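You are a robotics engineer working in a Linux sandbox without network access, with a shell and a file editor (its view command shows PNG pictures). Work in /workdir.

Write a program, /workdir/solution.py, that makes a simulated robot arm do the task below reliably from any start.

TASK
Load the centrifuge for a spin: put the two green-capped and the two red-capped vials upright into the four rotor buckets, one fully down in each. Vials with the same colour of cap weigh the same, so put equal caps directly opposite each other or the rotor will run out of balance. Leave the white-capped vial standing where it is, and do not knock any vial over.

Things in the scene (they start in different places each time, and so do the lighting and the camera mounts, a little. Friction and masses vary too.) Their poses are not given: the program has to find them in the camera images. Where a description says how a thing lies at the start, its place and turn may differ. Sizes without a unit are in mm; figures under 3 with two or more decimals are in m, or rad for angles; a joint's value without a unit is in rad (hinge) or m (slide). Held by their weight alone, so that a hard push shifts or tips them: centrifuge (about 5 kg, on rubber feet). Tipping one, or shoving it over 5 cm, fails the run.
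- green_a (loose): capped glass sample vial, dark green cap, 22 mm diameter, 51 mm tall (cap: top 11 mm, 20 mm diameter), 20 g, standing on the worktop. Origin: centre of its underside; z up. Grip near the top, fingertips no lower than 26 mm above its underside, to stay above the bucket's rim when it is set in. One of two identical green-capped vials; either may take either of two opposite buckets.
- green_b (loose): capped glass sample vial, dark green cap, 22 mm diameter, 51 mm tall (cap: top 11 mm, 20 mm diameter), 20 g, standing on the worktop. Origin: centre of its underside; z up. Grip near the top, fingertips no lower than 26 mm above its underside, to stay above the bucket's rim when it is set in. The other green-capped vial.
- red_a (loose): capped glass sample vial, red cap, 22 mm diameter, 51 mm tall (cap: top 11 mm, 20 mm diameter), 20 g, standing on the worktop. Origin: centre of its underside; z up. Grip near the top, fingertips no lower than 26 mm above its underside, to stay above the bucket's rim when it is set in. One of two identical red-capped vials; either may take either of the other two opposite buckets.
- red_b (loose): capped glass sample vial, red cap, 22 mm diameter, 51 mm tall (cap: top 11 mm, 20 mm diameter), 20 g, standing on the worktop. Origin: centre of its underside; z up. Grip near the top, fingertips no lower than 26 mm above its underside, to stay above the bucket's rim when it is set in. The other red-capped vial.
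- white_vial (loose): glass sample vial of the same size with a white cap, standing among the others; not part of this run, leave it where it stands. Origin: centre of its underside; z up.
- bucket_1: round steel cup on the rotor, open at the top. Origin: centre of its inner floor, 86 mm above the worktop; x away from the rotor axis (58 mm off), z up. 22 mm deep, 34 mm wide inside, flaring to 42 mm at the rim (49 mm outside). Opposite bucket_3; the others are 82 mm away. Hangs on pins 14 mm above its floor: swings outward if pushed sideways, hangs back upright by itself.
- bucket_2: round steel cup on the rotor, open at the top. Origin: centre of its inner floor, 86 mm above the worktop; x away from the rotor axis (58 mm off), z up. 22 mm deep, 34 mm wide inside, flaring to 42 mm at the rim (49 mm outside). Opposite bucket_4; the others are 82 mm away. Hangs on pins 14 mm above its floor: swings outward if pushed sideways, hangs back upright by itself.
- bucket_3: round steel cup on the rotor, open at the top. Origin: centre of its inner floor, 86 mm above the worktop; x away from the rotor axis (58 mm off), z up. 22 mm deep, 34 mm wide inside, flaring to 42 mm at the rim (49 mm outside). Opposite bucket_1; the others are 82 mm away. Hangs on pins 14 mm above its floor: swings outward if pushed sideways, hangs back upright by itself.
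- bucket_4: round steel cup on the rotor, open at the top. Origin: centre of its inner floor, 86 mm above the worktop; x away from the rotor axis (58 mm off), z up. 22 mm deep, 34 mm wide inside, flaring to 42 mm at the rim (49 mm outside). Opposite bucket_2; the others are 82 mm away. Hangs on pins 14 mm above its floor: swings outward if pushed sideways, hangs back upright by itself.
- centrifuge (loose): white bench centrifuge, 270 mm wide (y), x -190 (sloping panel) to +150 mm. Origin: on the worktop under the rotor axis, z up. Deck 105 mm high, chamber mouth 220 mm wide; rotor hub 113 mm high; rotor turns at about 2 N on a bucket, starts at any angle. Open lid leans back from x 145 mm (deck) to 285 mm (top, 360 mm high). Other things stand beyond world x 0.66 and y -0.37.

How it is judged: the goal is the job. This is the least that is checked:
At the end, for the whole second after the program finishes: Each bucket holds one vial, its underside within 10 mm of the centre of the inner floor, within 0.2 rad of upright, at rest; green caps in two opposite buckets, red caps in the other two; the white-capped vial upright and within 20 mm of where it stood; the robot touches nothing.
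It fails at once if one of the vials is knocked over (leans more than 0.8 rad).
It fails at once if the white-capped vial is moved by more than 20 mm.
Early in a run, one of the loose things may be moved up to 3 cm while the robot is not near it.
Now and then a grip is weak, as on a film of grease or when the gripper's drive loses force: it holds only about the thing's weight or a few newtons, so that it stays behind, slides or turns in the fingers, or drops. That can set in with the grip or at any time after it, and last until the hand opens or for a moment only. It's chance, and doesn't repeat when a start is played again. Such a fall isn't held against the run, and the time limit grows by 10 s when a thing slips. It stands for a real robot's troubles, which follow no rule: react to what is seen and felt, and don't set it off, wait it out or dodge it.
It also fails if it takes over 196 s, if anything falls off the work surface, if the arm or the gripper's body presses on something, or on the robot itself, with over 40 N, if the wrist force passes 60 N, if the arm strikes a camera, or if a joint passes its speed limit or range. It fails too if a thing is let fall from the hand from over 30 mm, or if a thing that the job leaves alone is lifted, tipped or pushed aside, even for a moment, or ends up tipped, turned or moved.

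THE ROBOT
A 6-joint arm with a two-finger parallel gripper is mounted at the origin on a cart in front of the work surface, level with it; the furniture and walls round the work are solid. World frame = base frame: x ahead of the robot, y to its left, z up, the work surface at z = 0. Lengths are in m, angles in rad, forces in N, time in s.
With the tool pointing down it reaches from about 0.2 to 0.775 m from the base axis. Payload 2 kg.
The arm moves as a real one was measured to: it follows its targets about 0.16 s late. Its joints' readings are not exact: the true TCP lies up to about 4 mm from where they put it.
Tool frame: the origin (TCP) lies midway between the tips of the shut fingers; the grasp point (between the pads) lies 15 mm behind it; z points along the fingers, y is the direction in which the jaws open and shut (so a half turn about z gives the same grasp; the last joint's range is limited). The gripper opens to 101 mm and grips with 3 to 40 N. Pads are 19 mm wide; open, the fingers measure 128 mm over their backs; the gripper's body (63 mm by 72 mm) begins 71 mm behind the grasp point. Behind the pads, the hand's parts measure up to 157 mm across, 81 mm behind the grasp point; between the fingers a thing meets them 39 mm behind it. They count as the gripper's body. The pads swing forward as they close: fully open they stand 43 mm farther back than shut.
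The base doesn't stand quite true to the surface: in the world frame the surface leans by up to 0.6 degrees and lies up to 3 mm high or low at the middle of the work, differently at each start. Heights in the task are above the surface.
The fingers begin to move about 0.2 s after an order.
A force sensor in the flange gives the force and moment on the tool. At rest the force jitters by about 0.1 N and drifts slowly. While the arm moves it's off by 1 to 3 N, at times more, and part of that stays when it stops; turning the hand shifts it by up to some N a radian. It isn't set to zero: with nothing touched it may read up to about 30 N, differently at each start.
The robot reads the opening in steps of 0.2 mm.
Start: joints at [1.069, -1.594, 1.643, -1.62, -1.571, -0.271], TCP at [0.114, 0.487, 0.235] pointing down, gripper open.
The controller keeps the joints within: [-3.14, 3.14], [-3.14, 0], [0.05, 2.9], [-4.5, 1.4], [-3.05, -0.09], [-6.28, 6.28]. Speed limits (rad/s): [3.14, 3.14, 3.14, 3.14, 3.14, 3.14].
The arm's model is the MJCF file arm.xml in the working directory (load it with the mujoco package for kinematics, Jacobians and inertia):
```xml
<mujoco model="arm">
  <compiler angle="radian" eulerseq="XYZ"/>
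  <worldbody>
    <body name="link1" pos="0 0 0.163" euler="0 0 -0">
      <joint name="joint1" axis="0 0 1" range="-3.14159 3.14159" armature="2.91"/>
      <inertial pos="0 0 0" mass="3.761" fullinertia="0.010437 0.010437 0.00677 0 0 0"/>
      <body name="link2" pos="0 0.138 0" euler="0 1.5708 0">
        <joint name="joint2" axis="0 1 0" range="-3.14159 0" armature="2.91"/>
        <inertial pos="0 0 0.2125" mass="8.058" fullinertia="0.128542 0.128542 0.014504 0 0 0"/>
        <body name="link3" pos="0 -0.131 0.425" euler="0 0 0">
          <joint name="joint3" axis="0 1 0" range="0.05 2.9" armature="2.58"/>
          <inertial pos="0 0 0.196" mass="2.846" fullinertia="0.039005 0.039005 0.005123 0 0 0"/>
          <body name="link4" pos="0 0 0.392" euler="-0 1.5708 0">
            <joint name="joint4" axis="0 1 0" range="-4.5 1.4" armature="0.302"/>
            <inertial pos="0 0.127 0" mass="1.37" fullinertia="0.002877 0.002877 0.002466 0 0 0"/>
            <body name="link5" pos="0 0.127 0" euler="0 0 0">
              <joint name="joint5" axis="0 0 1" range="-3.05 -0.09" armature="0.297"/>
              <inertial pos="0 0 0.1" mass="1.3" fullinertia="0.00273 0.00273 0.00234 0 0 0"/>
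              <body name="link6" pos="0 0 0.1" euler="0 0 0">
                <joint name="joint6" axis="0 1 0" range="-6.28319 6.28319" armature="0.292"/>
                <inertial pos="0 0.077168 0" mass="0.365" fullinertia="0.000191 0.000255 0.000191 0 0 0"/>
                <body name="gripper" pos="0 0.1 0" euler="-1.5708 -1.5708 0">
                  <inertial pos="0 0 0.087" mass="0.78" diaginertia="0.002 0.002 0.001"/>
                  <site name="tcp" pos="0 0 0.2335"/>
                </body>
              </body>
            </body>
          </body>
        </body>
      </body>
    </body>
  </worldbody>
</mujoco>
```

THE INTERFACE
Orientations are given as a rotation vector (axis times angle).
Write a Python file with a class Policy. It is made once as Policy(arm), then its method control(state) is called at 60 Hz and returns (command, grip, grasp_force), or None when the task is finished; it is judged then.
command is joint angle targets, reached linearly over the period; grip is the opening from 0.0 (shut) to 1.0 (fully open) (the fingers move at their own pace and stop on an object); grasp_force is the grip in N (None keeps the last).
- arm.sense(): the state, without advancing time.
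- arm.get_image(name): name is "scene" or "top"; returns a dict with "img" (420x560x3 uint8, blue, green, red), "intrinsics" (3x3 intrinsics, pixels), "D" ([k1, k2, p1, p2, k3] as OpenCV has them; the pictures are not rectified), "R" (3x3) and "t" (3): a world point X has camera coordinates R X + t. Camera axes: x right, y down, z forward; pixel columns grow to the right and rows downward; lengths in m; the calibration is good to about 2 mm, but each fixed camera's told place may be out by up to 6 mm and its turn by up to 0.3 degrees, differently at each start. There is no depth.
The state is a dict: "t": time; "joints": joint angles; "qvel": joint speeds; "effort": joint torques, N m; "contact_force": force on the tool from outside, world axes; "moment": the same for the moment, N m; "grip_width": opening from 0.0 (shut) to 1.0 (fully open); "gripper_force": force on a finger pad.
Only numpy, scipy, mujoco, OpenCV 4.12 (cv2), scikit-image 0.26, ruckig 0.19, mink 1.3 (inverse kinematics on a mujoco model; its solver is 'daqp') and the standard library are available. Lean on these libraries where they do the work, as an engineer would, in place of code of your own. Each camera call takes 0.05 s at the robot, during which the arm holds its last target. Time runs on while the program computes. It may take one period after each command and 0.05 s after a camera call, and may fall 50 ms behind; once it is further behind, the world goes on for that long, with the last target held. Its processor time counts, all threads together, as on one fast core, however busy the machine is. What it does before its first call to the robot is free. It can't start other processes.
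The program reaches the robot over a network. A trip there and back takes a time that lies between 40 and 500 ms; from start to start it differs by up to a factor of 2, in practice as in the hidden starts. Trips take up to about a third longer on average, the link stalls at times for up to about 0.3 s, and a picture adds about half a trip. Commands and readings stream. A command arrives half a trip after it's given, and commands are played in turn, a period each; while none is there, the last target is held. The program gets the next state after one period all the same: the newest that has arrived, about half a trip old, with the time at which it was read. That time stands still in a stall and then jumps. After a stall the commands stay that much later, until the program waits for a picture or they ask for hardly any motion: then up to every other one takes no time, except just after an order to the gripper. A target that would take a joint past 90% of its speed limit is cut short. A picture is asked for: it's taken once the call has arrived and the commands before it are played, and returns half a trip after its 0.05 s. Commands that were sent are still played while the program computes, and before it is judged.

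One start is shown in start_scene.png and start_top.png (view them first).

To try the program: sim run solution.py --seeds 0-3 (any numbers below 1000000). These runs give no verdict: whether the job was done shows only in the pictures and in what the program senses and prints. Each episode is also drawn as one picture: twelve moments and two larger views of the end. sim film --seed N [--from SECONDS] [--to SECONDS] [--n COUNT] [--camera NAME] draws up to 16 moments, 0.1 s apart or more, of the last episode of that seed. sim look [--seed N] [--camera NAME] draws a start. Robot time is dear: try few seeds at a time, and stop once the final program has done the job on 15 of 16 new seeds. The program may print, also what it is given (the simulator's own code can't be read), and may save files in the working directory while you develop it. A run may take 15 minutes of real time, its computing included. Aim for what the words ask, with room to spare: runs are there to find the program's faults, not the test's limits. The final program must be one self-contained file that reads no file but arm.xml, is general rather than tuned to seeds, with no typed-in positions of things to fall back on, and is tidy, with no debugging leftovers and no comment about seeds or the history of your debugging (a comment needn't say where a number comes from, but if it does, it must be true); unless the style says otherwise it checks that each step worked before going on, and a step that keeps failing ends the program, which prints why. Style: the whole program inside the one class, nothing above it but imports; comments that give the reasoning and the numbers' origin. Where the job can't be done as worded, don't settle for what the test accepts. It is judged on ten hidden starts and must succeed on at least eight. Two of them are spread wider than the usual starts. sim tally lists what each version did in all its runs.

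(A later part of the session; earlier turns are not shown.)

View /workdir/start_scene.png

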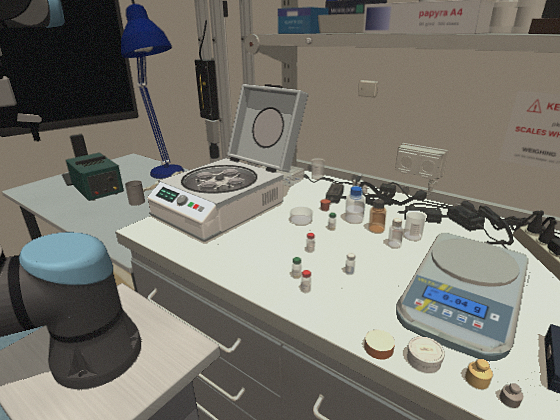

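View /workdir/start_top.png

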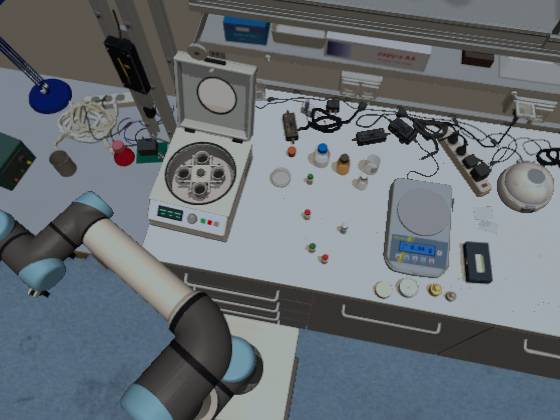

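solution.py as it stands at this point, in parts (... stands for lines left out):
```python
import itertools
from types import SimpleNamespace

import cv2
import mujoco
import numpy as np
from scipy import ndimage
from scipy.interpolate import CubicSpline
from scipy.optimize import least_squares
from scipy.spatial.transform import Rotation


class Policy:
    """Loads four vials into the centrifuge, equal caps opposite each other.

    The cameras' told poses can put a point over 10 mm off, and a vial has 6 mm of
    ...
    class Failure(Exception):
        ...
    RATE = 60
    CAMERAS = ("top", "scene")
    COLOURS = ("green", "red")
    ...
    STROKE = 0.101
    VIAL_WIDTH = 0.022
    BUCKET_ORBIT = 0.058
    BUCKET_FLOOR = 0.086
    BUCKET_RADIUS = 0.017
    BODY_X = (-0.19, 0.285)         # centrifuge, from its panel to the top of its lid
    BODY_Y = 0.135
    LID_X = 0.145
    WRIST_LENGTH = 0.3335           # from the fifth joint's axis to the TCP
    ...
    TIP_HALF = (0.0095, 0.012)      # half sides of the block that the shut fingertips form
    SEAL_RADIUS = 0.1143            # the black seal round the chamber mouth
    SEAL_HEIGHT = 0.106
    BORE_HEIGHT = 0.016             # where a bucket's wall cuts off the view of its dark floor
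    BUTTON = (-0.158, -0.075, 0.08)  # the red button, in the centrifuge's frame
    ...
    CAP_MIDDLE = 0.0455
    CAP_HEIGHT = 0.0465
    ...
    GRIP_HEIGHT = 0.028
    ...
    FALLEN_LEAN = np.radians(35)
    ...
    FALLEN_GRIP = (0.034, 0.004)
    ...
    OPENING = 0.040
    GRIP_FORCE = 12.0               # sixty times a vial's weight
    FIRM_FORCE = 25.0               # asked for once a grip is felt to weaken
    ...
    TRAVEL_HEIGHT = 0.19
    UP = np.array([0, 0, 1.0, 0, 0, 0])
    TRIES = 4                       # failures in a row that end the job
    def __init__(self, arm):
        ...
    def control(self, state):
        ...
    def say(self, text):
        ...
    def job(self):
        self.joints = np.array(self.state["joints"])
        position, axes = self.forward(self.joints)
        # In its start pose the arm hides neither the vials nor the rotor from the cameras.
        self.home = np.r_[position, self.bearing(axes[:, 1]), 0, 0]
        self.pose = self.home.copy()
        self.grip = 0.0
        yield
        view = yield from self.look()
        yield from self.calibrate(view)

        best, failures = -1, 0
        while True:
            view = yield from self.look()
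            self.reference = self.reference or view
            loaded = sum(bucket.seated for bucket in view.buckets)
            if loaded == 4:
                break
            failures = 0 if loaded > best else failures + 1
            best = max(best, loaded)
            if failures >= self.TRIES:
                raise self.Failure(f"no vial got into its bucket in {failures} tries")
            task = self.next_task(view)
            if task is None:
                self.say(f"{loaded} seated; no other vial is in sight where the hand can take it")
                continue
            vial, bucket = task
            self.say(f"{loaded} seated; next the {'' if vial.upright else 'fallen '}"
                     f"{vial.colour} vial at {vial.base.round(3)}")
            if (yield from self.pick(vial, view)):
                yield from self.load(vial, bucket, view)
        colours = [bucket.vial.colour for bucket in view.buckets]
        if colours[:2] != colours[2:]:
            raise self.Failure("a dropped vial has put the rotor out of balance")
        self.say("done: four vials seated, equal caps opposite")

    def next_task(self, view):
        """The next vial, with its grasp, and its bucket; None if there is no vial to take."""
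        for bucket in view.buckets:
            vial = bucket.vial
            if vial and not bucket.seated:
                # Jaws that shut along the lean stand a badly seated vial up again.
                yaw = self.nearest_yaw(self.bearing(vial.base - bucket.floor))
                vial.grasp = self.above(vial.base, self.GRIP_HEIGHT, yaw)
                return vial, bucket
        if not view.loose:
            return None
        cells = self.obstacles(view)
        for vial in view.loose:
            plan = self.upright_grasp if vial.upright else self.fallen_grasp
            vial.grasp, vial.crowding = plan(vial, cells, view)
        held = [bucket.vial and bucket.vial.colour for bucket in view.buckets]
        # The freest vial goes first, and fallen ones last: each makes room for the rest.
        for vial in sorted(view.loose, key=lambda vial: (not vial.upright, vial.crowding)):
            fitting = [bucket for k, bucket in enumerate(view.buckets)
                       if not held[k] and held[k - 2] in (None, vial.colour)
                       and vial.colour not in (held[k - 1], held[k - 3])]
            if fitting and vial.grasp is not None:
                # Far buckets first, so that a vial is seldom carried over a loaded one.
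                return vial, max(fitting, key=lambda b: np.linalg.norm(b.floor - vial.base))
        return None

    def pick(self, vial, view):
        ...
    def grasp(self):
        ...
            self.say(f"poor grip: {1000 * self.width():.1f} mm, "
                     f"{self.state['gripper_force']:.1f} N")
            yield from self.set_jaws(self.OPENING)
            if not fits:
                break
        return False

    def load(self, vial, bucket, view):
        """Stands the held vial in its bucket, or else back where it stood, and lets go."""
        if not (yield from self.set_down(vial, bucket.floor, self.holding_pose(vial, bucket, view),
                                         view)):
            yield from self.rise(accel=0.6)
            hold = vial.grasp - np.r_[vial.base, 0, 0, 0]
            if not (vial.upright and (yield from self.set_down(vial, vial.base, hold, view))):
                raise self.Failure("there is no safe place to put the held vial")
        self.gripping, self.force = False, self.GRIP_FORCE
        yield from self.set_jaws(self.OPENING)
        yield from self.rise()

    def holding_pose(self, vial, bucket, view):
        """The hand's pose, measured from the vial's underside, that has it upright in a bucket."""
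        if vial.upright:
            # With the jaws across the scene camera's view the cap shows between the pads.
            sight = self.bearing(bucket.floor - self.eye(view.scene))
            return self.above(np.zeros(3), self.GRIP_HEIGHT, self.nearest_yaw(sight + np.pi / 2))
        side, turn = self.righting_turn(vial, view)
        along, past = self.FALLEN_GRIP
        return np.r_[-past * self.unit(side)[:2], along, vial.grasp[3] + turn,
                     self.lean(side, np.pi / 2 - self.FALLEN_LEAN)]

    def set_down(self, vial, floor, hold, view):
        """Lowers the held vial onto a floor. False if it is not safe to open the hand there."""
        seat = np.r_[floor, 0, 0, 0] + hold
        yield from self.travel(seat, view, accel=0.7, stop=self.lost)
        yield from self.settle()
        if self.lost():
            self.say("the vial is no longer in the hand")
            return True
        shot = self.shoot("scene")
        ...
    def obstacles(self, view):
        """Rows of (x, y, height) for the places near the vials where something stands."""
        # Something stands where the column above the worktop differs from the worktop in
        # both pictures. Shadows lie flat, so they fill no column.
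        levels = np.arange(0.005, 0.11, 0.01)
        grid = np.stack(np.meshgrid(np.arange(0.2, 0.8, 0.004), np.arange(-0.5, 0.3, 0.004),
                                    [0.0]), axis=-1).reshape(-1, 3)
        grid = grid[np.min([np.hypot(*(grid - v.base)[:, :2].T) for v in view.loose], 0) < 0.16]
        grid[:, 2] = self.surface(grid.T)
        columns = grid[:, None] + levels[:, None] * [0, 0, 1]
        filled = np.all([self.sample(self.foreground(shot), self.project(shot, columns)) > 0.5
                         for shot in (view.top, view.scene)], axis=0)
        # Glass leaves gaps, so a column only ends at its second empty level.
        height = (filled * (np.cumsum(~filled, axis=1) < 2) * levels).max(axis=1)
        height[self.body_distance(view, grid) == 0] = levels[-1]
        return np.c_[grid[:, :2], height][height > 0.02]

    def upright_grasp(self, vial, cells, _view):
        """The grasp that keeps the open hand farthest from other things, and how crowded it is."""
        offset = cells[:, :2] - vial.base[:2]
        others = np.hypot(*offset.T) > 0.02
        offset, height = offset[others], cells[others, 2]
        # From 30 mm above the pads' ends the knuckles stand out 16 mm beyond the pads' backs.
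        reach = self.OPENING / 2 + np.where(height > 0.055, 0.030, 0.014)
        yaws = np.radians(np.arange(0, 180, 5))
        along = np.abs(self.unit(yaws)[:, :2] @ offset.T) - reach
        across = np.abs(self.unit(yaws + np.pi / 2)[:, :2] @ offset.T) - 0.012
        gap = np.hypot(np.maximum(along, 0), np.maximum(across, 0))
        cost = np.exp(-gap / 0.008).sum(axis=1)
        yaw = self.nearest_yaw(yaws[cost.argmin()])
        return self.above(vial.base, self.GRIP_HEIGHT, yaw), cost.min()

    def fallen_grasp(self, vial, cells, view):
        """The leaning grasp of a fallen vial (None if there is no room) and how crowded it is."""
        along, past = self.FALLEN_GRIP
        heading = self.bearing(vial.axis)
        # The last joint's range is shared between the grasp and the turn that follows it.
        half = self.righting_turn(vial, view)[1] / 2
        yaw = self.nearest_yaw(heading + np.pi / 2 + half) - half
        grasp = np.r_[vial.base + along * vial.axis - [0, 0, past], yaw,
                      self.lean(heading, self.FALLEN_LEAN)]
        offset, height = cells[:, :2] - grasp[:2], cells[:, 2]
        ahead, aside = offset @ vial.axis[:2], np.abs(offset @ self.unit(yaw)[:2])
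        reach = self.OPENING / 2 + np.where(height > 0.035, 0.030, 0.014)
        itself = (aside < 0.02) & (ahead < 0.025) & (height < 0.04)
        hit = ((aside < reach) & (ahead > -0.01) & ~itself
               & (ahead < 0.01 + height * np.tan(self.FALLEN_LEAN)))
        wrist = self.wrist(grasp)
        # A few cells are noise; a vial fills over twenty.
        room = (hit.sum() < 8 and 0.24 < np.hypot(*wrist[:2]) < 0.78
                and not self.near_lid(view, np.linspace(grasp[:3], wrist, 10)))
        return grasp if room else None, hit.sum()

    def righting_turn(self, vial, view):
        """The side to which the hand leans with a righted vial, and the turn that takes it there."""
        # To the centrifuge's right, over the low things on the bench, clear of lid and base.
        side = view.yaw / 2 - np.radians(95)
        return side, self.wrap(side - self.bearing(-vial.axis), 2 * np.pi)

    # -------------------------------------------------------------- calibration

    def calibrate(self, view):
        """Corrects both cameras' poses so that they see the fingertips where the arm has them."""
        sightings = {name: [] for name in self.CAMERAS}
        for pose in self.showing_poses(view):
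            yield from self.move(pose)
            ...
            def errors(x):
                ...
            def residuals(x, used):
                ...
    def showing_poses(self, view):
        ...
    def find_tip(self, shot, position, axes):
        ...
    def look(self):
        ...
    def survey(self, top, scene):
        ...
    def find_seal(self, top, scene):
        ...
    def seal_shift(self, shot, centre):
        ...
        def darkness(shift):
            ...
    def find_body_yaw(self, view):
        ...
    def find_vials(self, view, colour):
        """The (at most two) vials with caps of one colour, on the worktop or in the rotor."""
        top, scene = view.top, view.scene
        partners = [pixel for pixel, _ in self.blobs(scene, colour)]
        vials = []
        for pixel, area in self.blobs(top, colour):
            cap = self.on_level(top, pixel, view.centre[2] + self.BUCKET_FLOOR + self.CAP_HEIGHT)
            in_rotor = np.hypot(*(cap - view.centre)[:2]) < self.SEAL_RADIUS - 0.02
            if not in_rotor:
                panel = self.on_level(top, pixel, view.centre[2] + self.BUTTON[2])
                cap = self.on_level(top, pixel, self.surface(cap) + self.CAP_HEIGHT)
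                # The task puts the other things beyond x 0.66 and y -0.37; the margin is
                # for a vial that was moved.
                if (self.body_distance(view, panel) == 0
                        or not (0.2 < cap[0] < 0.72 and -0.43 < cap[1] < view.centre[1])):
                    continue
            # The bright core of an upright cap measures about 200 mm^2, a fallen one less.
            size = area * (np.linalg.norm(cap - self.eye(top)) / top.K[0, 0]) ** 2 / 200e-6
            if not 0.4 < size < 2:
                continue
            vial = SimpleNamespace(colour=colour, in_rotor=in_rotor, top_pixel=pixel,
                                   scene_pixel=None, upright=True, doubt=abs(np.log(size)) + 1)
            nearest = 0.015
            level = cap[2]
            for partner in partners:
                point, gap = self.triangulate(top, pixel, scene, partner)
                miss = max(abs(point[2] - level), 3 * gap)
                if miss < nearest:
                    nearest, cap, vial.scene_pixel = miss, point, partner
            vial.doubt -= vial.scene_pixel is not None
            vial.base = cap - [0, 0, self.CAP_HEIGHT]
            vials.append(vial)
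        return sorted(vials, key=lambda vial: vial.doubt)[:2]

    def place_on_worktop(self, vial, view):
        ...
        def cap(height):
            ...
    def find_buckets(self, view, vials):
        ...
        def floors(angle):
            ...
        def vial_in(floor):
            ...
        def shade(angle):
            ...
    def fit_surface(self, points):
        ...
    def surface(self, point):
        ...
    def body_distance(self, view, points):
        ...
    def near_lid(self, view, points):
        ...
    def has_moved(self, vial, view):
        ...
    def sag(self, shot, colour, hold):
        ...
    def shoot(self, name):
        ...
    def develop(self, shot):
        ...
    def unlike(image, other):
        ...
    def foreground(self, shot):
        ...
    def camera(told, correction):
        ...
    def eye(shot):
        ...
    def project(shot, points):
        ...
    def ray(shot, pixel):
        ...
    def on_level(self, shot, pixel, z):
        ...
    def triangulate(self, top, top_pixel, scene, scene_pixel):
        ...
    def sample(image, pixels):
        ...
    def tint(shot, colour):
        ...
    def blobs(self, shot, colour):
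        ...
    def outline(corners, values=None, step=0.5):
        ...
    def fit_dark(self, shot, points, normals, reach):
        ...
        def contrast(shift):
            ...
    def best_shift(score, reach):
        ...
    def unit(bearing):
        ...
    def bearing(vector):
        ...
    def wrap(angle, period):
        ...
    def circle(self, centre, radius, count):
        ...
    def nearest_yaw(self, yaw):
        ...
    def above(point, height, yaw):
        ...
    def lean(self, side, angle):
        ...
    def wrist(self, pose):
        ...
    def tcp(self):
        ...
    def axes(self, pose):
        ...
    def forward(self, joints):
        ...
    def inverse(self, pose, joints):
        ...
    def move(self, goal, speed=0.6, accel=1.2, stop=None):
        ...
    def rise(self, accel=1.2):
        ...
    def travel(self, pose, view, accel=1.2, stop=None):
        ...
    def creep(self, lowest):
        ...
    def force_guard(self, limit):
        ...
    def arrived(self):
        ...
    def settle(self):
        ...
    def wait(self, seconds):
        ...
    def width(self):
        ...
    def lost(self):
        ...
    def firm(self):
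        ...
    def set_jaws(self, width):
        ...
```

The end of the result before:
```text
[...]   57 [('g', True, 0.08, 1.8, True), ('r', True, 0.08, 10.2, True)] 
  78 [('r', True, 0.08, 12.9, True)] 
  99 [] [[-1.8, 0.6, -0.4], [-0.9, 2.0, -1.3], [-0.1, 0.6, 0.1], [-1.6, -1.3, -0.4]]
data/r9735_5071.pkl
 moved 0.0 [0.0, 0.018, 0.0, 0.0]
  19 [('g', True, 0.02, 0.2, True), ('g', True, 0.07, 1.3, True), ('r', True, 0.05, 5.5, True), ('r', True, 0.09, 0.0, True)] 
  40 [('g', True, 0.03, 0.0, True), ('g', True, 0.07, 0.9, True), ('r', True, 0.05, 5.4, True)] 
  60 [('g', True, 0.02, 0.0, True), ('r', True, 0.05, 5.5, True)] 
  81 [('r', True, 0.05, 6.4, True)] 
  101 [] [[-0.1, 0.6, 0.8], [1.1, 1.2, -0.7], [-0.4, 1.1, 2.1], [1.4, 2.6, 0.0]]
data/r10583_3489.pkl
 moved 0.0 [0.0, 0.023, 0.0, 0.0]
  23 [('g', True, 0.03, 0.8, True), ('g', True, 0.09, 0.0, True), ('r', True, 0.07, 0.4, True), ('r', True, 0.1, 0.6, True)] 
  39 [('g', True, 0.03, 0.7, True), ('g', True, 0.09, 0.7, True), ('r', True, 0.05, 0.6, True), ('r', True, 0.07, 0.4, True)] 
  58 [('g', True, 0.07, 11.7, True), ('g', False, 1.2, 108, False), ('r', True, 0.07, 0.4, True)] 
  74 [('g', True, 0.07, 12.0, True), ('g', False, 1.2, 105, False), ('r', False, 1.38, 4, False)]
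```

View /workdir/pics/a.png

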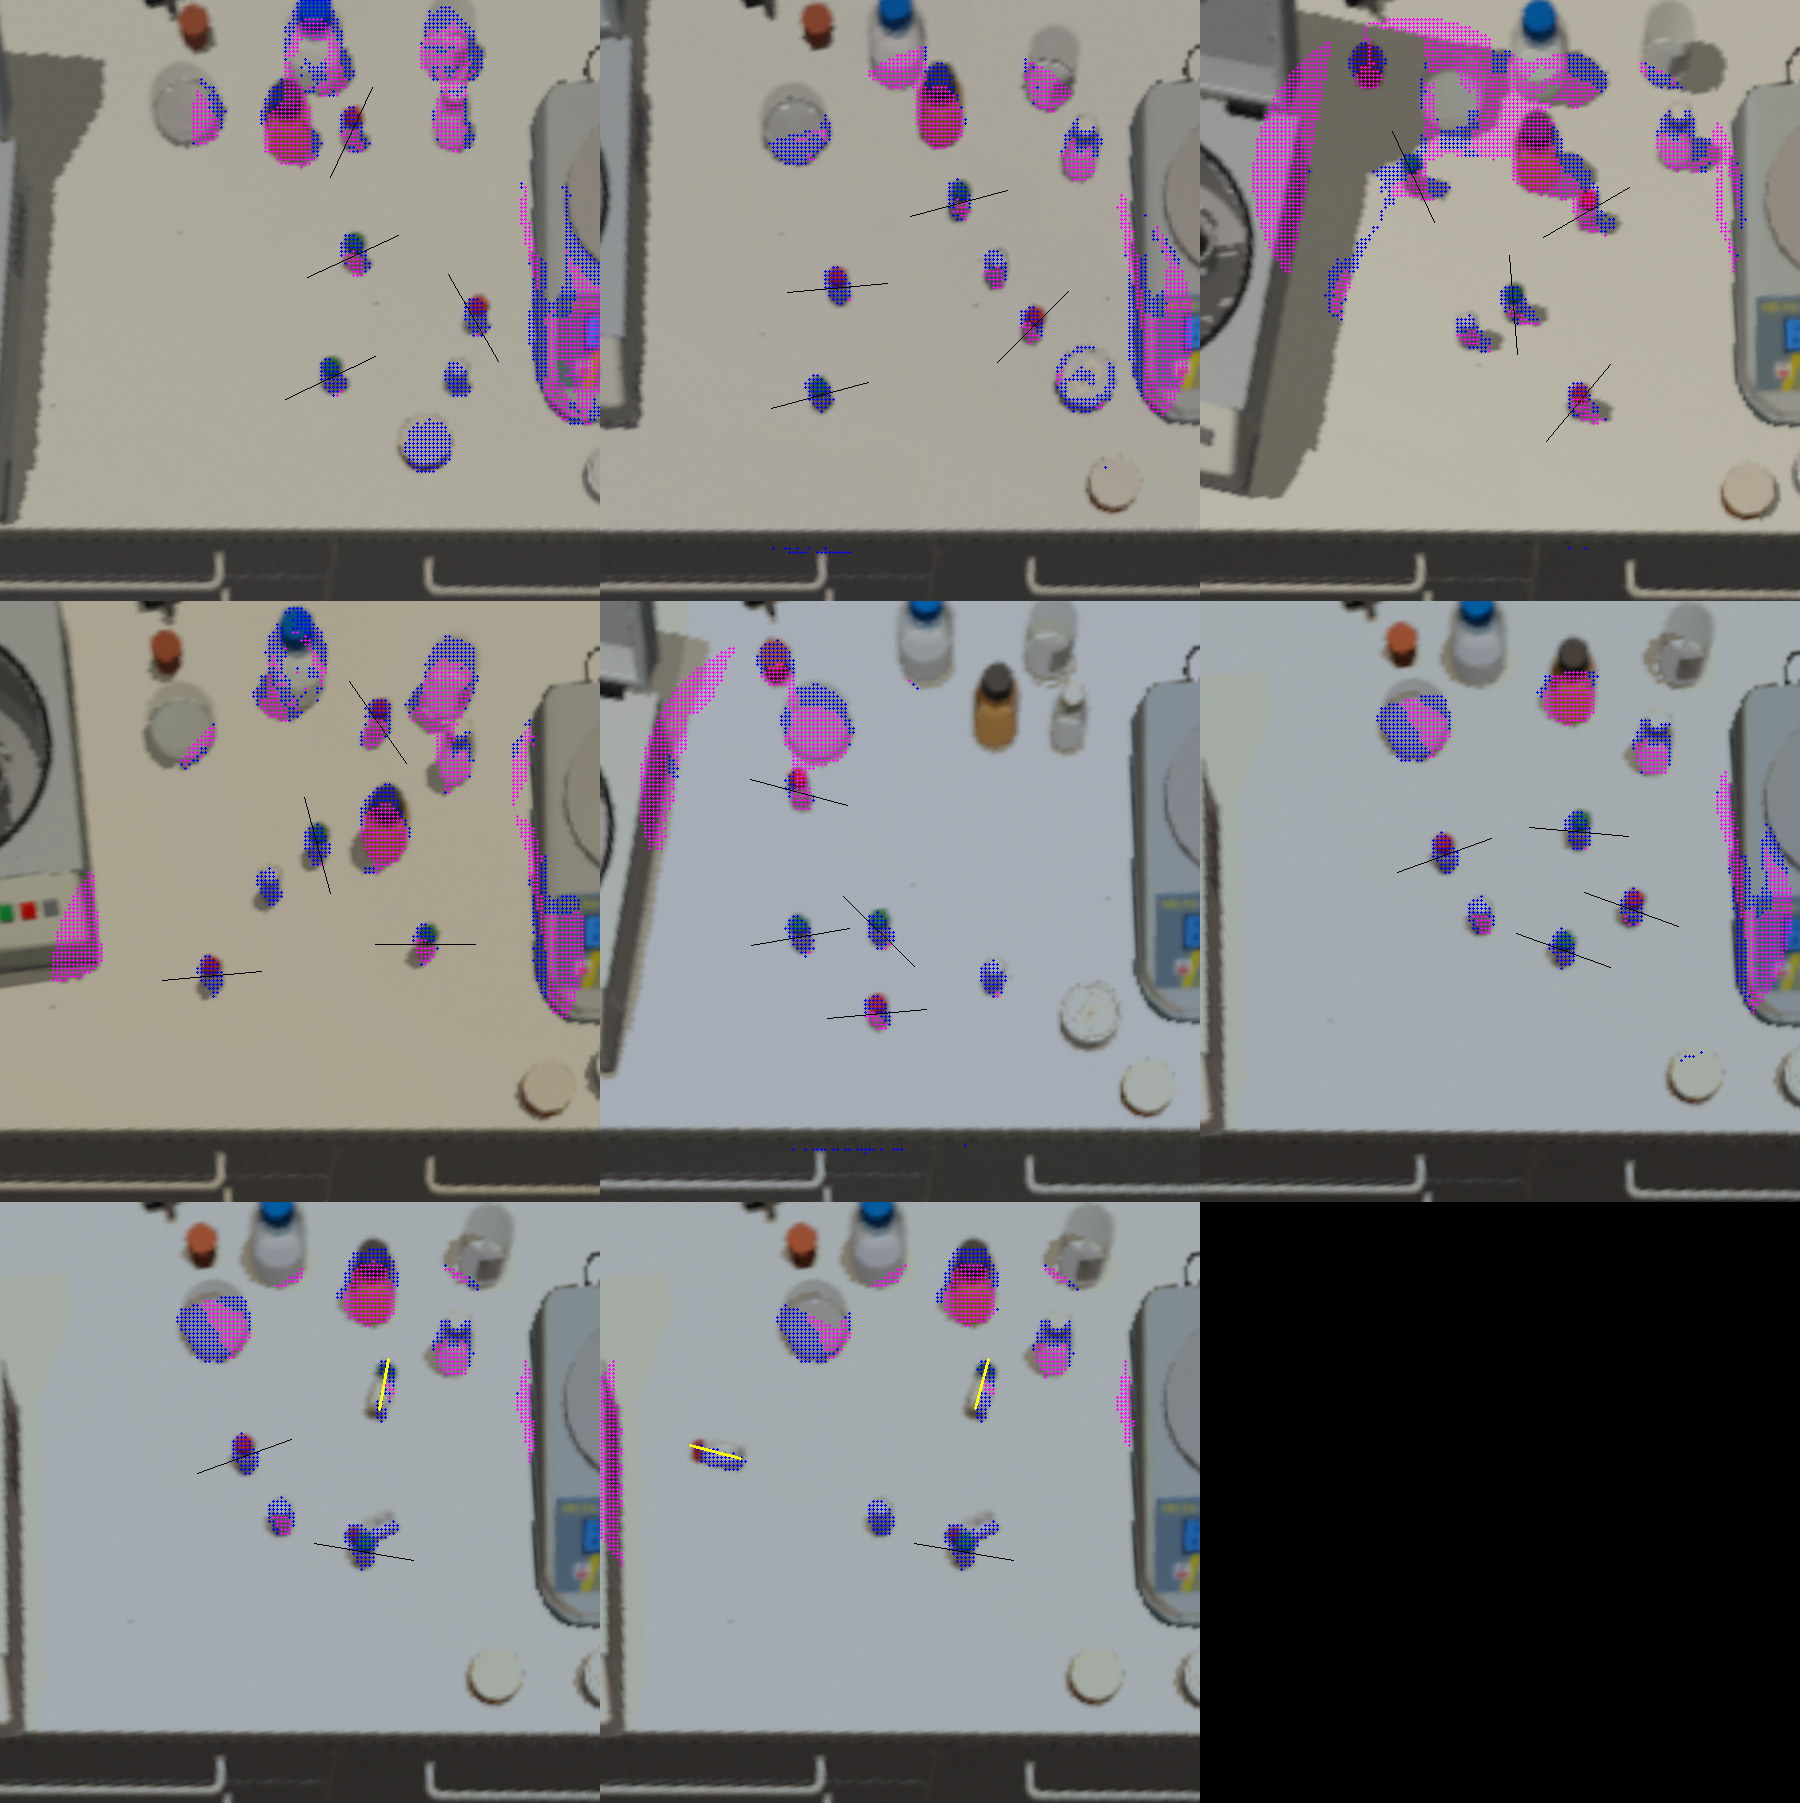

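```bash
cd /workdir; python - <<'E'
s=open('solution.py').read()
def rep(a,b):
    global s
    assert s.count(a)==1,a
    s=s.replace(a,b)
def block(a,b,new):
    global s
    assert s.count(a)==1,a
    i=s.index(a); j=s.index(b,i); s=s[:i]+new+s[j:]
rep('''            if (yield from self.pick(vial, view)):
                yield from self.load(vial, bucket, view)
''','''            if (yield from self.pick(vial, view)):
                if vial.clearing is None:
                    yield from self.load(vial, bucket, view)
                else:
                    yield from self.lay_clear(vial, view)
                yield from self.let_go()
''')
rep('''            plan = self.upright_grasp if vial.upright else self.fallen_grasp
            vial.grasp, vial.crowding = plan(vial, cells, view)
''','''            if vial.upright:
                self.plan_upright(vial, cells)
            else:
                self.plan_fallen(vial, cells, view)
''')
block("    def load(self","    def holding_pose",'''    def load(self, vial, bucket, view):
        """Stands the held vial in its bucket, or else back where it stood."""
        hold = self.holding_pose(vial, bucket, view)
        if (yield from self.set_down(vial, bucket.floor, hold, view)):
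            return
        yield from self.rise(accel=0.6)
        hold = vial.grasp - np.r_[vial.base, 0, 0, 0]
        if not (vial.upright and (yield from self.set_down(vial, vial.base, hold, view))):
            raise self.Failure("there is no safe place to put the held vial")

    def lay_clear(self, vial, view):
        """Lays the held, fallen vial where there is room to take it with the leaning hand."""
        self.say(f"no room to right it there; laying it at {vial.clearing[:2].round(3)}")
        yield from self.travel(vial.clearing, view, accel=0.7, stop=self.lost)
        if not self.lost():
            yield from self.move(vial.clearing + 0.03 * self.UP, accel=0.7)
            yield from self.move(vial.clearing + 0.003 * self.UP, speed=0.055,
                                 stop=self.force_guard(5.0))
            yield from self.settle()
            yield from self.creep(vial.clearing[2])

    def let_go(self):
        self.gripping, self.force = False, self.GRIP_FORCE
        yield from self.set_jaws(self.OPENING)
        yield from self.rise()

''')
rep("self.righting_turn(vial, view)\n        along","self.righting_turn(vial.axis, view)\n        along")
rep('''places near the vials where something stands''','''places on the worktop where something stands''')
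rep('''        grid = grid[np.min([np.hypot(*(grid - v.base)[:, :2].T) for v in view.loose], 0) < 0.16]
''','')
rep('''    def upright_grasp(self, vial, cells, _view):
        """The grasp that keeps the open hand farthest from other things, and how crowded it is."""
        offset = cells[:, :2] - vial.base[:2]
        others = np.hypot(*offset.T) > 0.02
''','''    def plan_upright(self, vial, cells):
        """Chooses the grasp that keeps the open hand farthest from other things."""
        offset = cells[:, :2] - vial.base[:2]
        others = (0.02 < np.hypot(*offset.T)) & (np.hypot(*offset.T) < 0.12)
''')
rep('''        return self.above(vial.base, self.GRIP_HEIGHT, yaw), cost.min()
''','''        vial.grasp, vial.crowding = self.above(vial.base, self.GRIP_HEIGHT, yaw), cost.min()
''')
block("    def fallen_grasp","    # -------------------------------------------------------------- calibration",'''    def plan_fallen(self, vial, cells, view):
        """Chooses the leaning grasp; without room for it, a straight one and a clearing."""
        # The vial's own cells, with the false height that two views give a thing, are left out.
        middle = vial.base + 0.025 * vial.axis
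        along = np.clip((cells[:, :2] - middle[:2]) @ vial.axis[:2], -0.02, 0.02)
        cells = cells[np.hypot(*(cells[:, :2] - middle[:2] - np.outer(along, vial.axis[:2])).T) > 0.02]
        vial.crowding = 0
        vial.grasp = self.fallen_grasp(vial.base, vial.axis, self.FALLEN_LEAN, cells, view)
        if vial.grasp is not None:
            return
        spots = np.array(list(itertools.product(np.arange(0.38, 0.57, 0.02),
                                                np.arange(-0.3, 0.01, 0.02))))
        room = KDTree(cells[:, :2]).query(spots)[0]
        for k, heading in itertools.product(np.argsort(-room)[:10], np.radians([-90, 90, 0, 180])):
            axis = self.unit(heading)
            base = np.r_[spots[k], self.surface(spots[k]) + self.VIAL_WIDTH / 2] - 0.025 * axis
            if self.fallen_grasp(base, axis, self.FALLEN_LEAN, cells, view) is None:
                continue
            vial.grasp = self.fallen_grasp(vial.base, vial.axis, 0, cells, view)
            if vial.grasp is not None:
                turn = self.wrap(heading - self.bearing(vial.axis), 2 * np.pi)
                vial.grasp[3] = self.nearest_yaw(vial.grasp[3] + turn / 2) - turn / 2
                vial.clearing = np.r_[base + self.FALLEN_GRIP[0] * axis, vial.grasp[3] + turn, 0, 0]
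                vial.clearing[2] += vial.grasp[2] - vial.base[2]
            return

    def fallen_grasp(self, base, axis, lean, cells, view):
        """The grasp of a lying vial with the hand leaning towards its cap; None without room."""
        along, past = self.FALLEN_GRIP
        heading = self.bearing(axis)
        # The last joint's range is shared between the grasp and the turn that follows it.
        half = self.righting_turn(axis, view)[1] / 2
        yaw = self.nearest_yaw(heading + np.pi / 2 + half) - half
        # Straight pads have no low corner, so they can go 3 mm deeper.
        depth = past if lean else past + 0.003
        grasp = np.r_[base + along * axis - [0, 0, depth], yaw, self.lean(heading, lean)]
        offset, height = cells[:, :2] - grasp[:2], cells[:, 2]
        ahead, aside = offset @ axis[:2], np.abs(offset @ self.unit(yaw)[:2])
        hit = ((aside < self.OPENING / 2 + np.where(height > 0.035, 0.030, 0.014))
               & (-0.012 < ahead) & (ahead < 0.012 + height * np.tan(lean)))
        wrist = self.wrist(grasp)
        # A few cells are noise; a vial fills over twenty.
        room = (hit.sum() < 6 and 0.24 < np.hypot(*wrist[:2]) < 0.76
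                and not self.near_lid(view, np.linspace(grasp[:3], wrist, 10)))
        return grasp if room else None

    def righting_turn(self, axis, view):
        """The side to which the hand leans with a righted vial, and the turn that takes it there."""
        # To the centrifuge's right, over the low things on the bench, clear of lid and base.
        side = view.yaw / 2 - np.radians(95)
        return side, self.wrap(side - self.bearing(-axis), 2 * np.pi)

''')
rep("from scipy.spatial.transform","from scipy.spatial import KDTree\nfrom scipy.spatial.transform")
rep("scene_pixel=None, upright=True, doubt=abs(np.log(size)) + 1)","scene_pixel=None, upright=True, clearing=None,\n                                   doubt=abs(np.log(size)) + 1)")
open('solution.py','w').write(s)
E
python dev/off2.py data/r10583_3489.pkl
cat > dev/droptail.py <<'E'

_Q=Policy
class Policy(_Q):
    n=0
    def load(s,vial,bucket,view):
        s.n+=1
        if s.n!=4:
            yield from super().load(vial,bucket,view); return
        # test only: tip the last vial over from low down
        h=float(view.top.told['t'][0]*1e5)%(2*np.pi)
        yield from s.move(np.r_[vial.base+[0,0,.05],s.pose[3],s.lean(h,.6)]); yield from s.settle()
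        s.gripping=False; s.grip=.5; yield from s.wait(1.)
E
cat solution.py dev/tail.py dev/droptail.py > dev/drop.py; time sim run dev/drop.py --seeds 5-6
```

```text
data/r10583_3489.pkl
 moved 0.0 [0.0, 0.023, 0.0, 0.0]
  23 [('g', True, 0.03, 0.8, True), ('g', True, 0.09, 0.0, True), ('r', True, 0.07, 0.4, True), ('r', True, 0.1, 0.6, True)] 
  39 [('g', True, 0.03, 0.7, True), ('g', True, 0.09, 0.7, True), ('r', True, 0.05, 0.5, True), ('r', True, 0.07, 0.4, True)] 
seed 5: ran (147.86 s, 0.65 s of it while the program computed)
  peaks (forces smoothed over 0.04 s; joint_speed as a share of its limit): {'wrist_N': 15.93, 'joint_speed': 0.62}
  printed:
      17.8 s  top camera: 5 of 6 sightings fit to 0.09 px
      17.8 s  scene camera: 6 of 6 sightings fit to 0.16 px
      23.3 s  0 seated; next the green vial at [ 0.569 -0.229 -0.   ]
      41.3 s  vial seen 0.5 mm low in the hand; support felt at +1.6 mm
      45.0 s  1 seated; next the red vial at [ 0.546 -0.095  0.001]
      62.9 s  vial seen 0.5 mm low in the hand; support felt at +0.4 mm
      66.6 s  2 seated; next the red vial at [ 0.491 -0.282 -0.001]
      78.7 s  the grip has weakened; squeezing harder
      87.4 s  vial seen 1.0 mm low in the hand; support not felt at -1.8 mm
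      93.3 s  3 seated; next the green vial at [ 0.45  -0.214  0.   ]
     111.2 s  3 seated; next the fallen green vial at [ 0.442 -0.281  0.014]
     120.8 s  poor grip: 21.9 mm, 1.1 N
     140.3 s  vial seen 20.0 mm low in the hand; support not felt at -1.9 mm
     144.8 s  done: four vials seated, equal caps opposite
    saved /workdir/data/r10583_7376.pkl
seed 6: ran (104.08 s, 1.03 s of it while the program computed)
  peaks (forces smoothed over 0.04 s; joint_speed as a share of its limit): {'wrist_N': 9.9, 'joint_speed': 0.61}
  printed:
      14.8 s  top camera: 5 of 6 sightings fit to 0.06 px
      14.8 s  scene camera: 6 of 6 sightings fit to 0.09 px
      19.4 s  0 seated; next the red vial at [ 0.411 -0.229  0.006]
      35.9 s  vial seen 2.5 mm low in the hand; support felt at +2.5 mm
      39.8 s  1 seated; next the red vial at [ 0.547 -0.173  0.005]
      48.4 s  poor grip: 21.9 mm, 1.2 N
      58.1 s  vial seen 1.5 mm low in the hand; support felt at +1.6 mm
      62.1 s  2 seated; next the green vial at [ 0.415 -0.079  0.006]
      77.5 s  vial seen 2.5 mm low in the hand; support felt at +3.0 mm
      81.6 s  3 seated; next the green vial at [ 0.461 -0.069  0.006]
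      98.4 s  3 seated; no other vial is in sight where the hand can take it
      98.4 s  3 seated; no other vial is in sight where the hand can take it
      98.4 s  3 seated; no other vial is in sight where the hand can take it
      98.4 s  giving up: no vial got into its bucket in 4 tries
    saved /workdir/data/r47370_5054.pkl
seed 5 drawn, picture: /workdir/pics/film_13_5.png
seed 6 drawn, picture: /workdir/pics/film_13_6.png
2 run
Traceback (most recent call last):
  File "/workdir/dev/off2.py", line 14, in <module>
    print(' ',round(a[3]['t']),[(x.colour[0],x.upright,round(x.doubt,2).item(),round(getattr(x,'crowding',-1),1).item(),x.grasp is not None) for x in v.loose],[(((b.vial.base-b.floor)*1e3).round(1).tolist()) for b in v.buckets if b.vial] if not v.loose else '')
                                                                               ^^^^^^^^^^^^^^^^^^^^^^^^^^^^^^^^^^^^^^
AttributeError: 'int' object has no attribute 'item'

real	8m50.816s
user	0m0.044s
sys	0m0.004s
```

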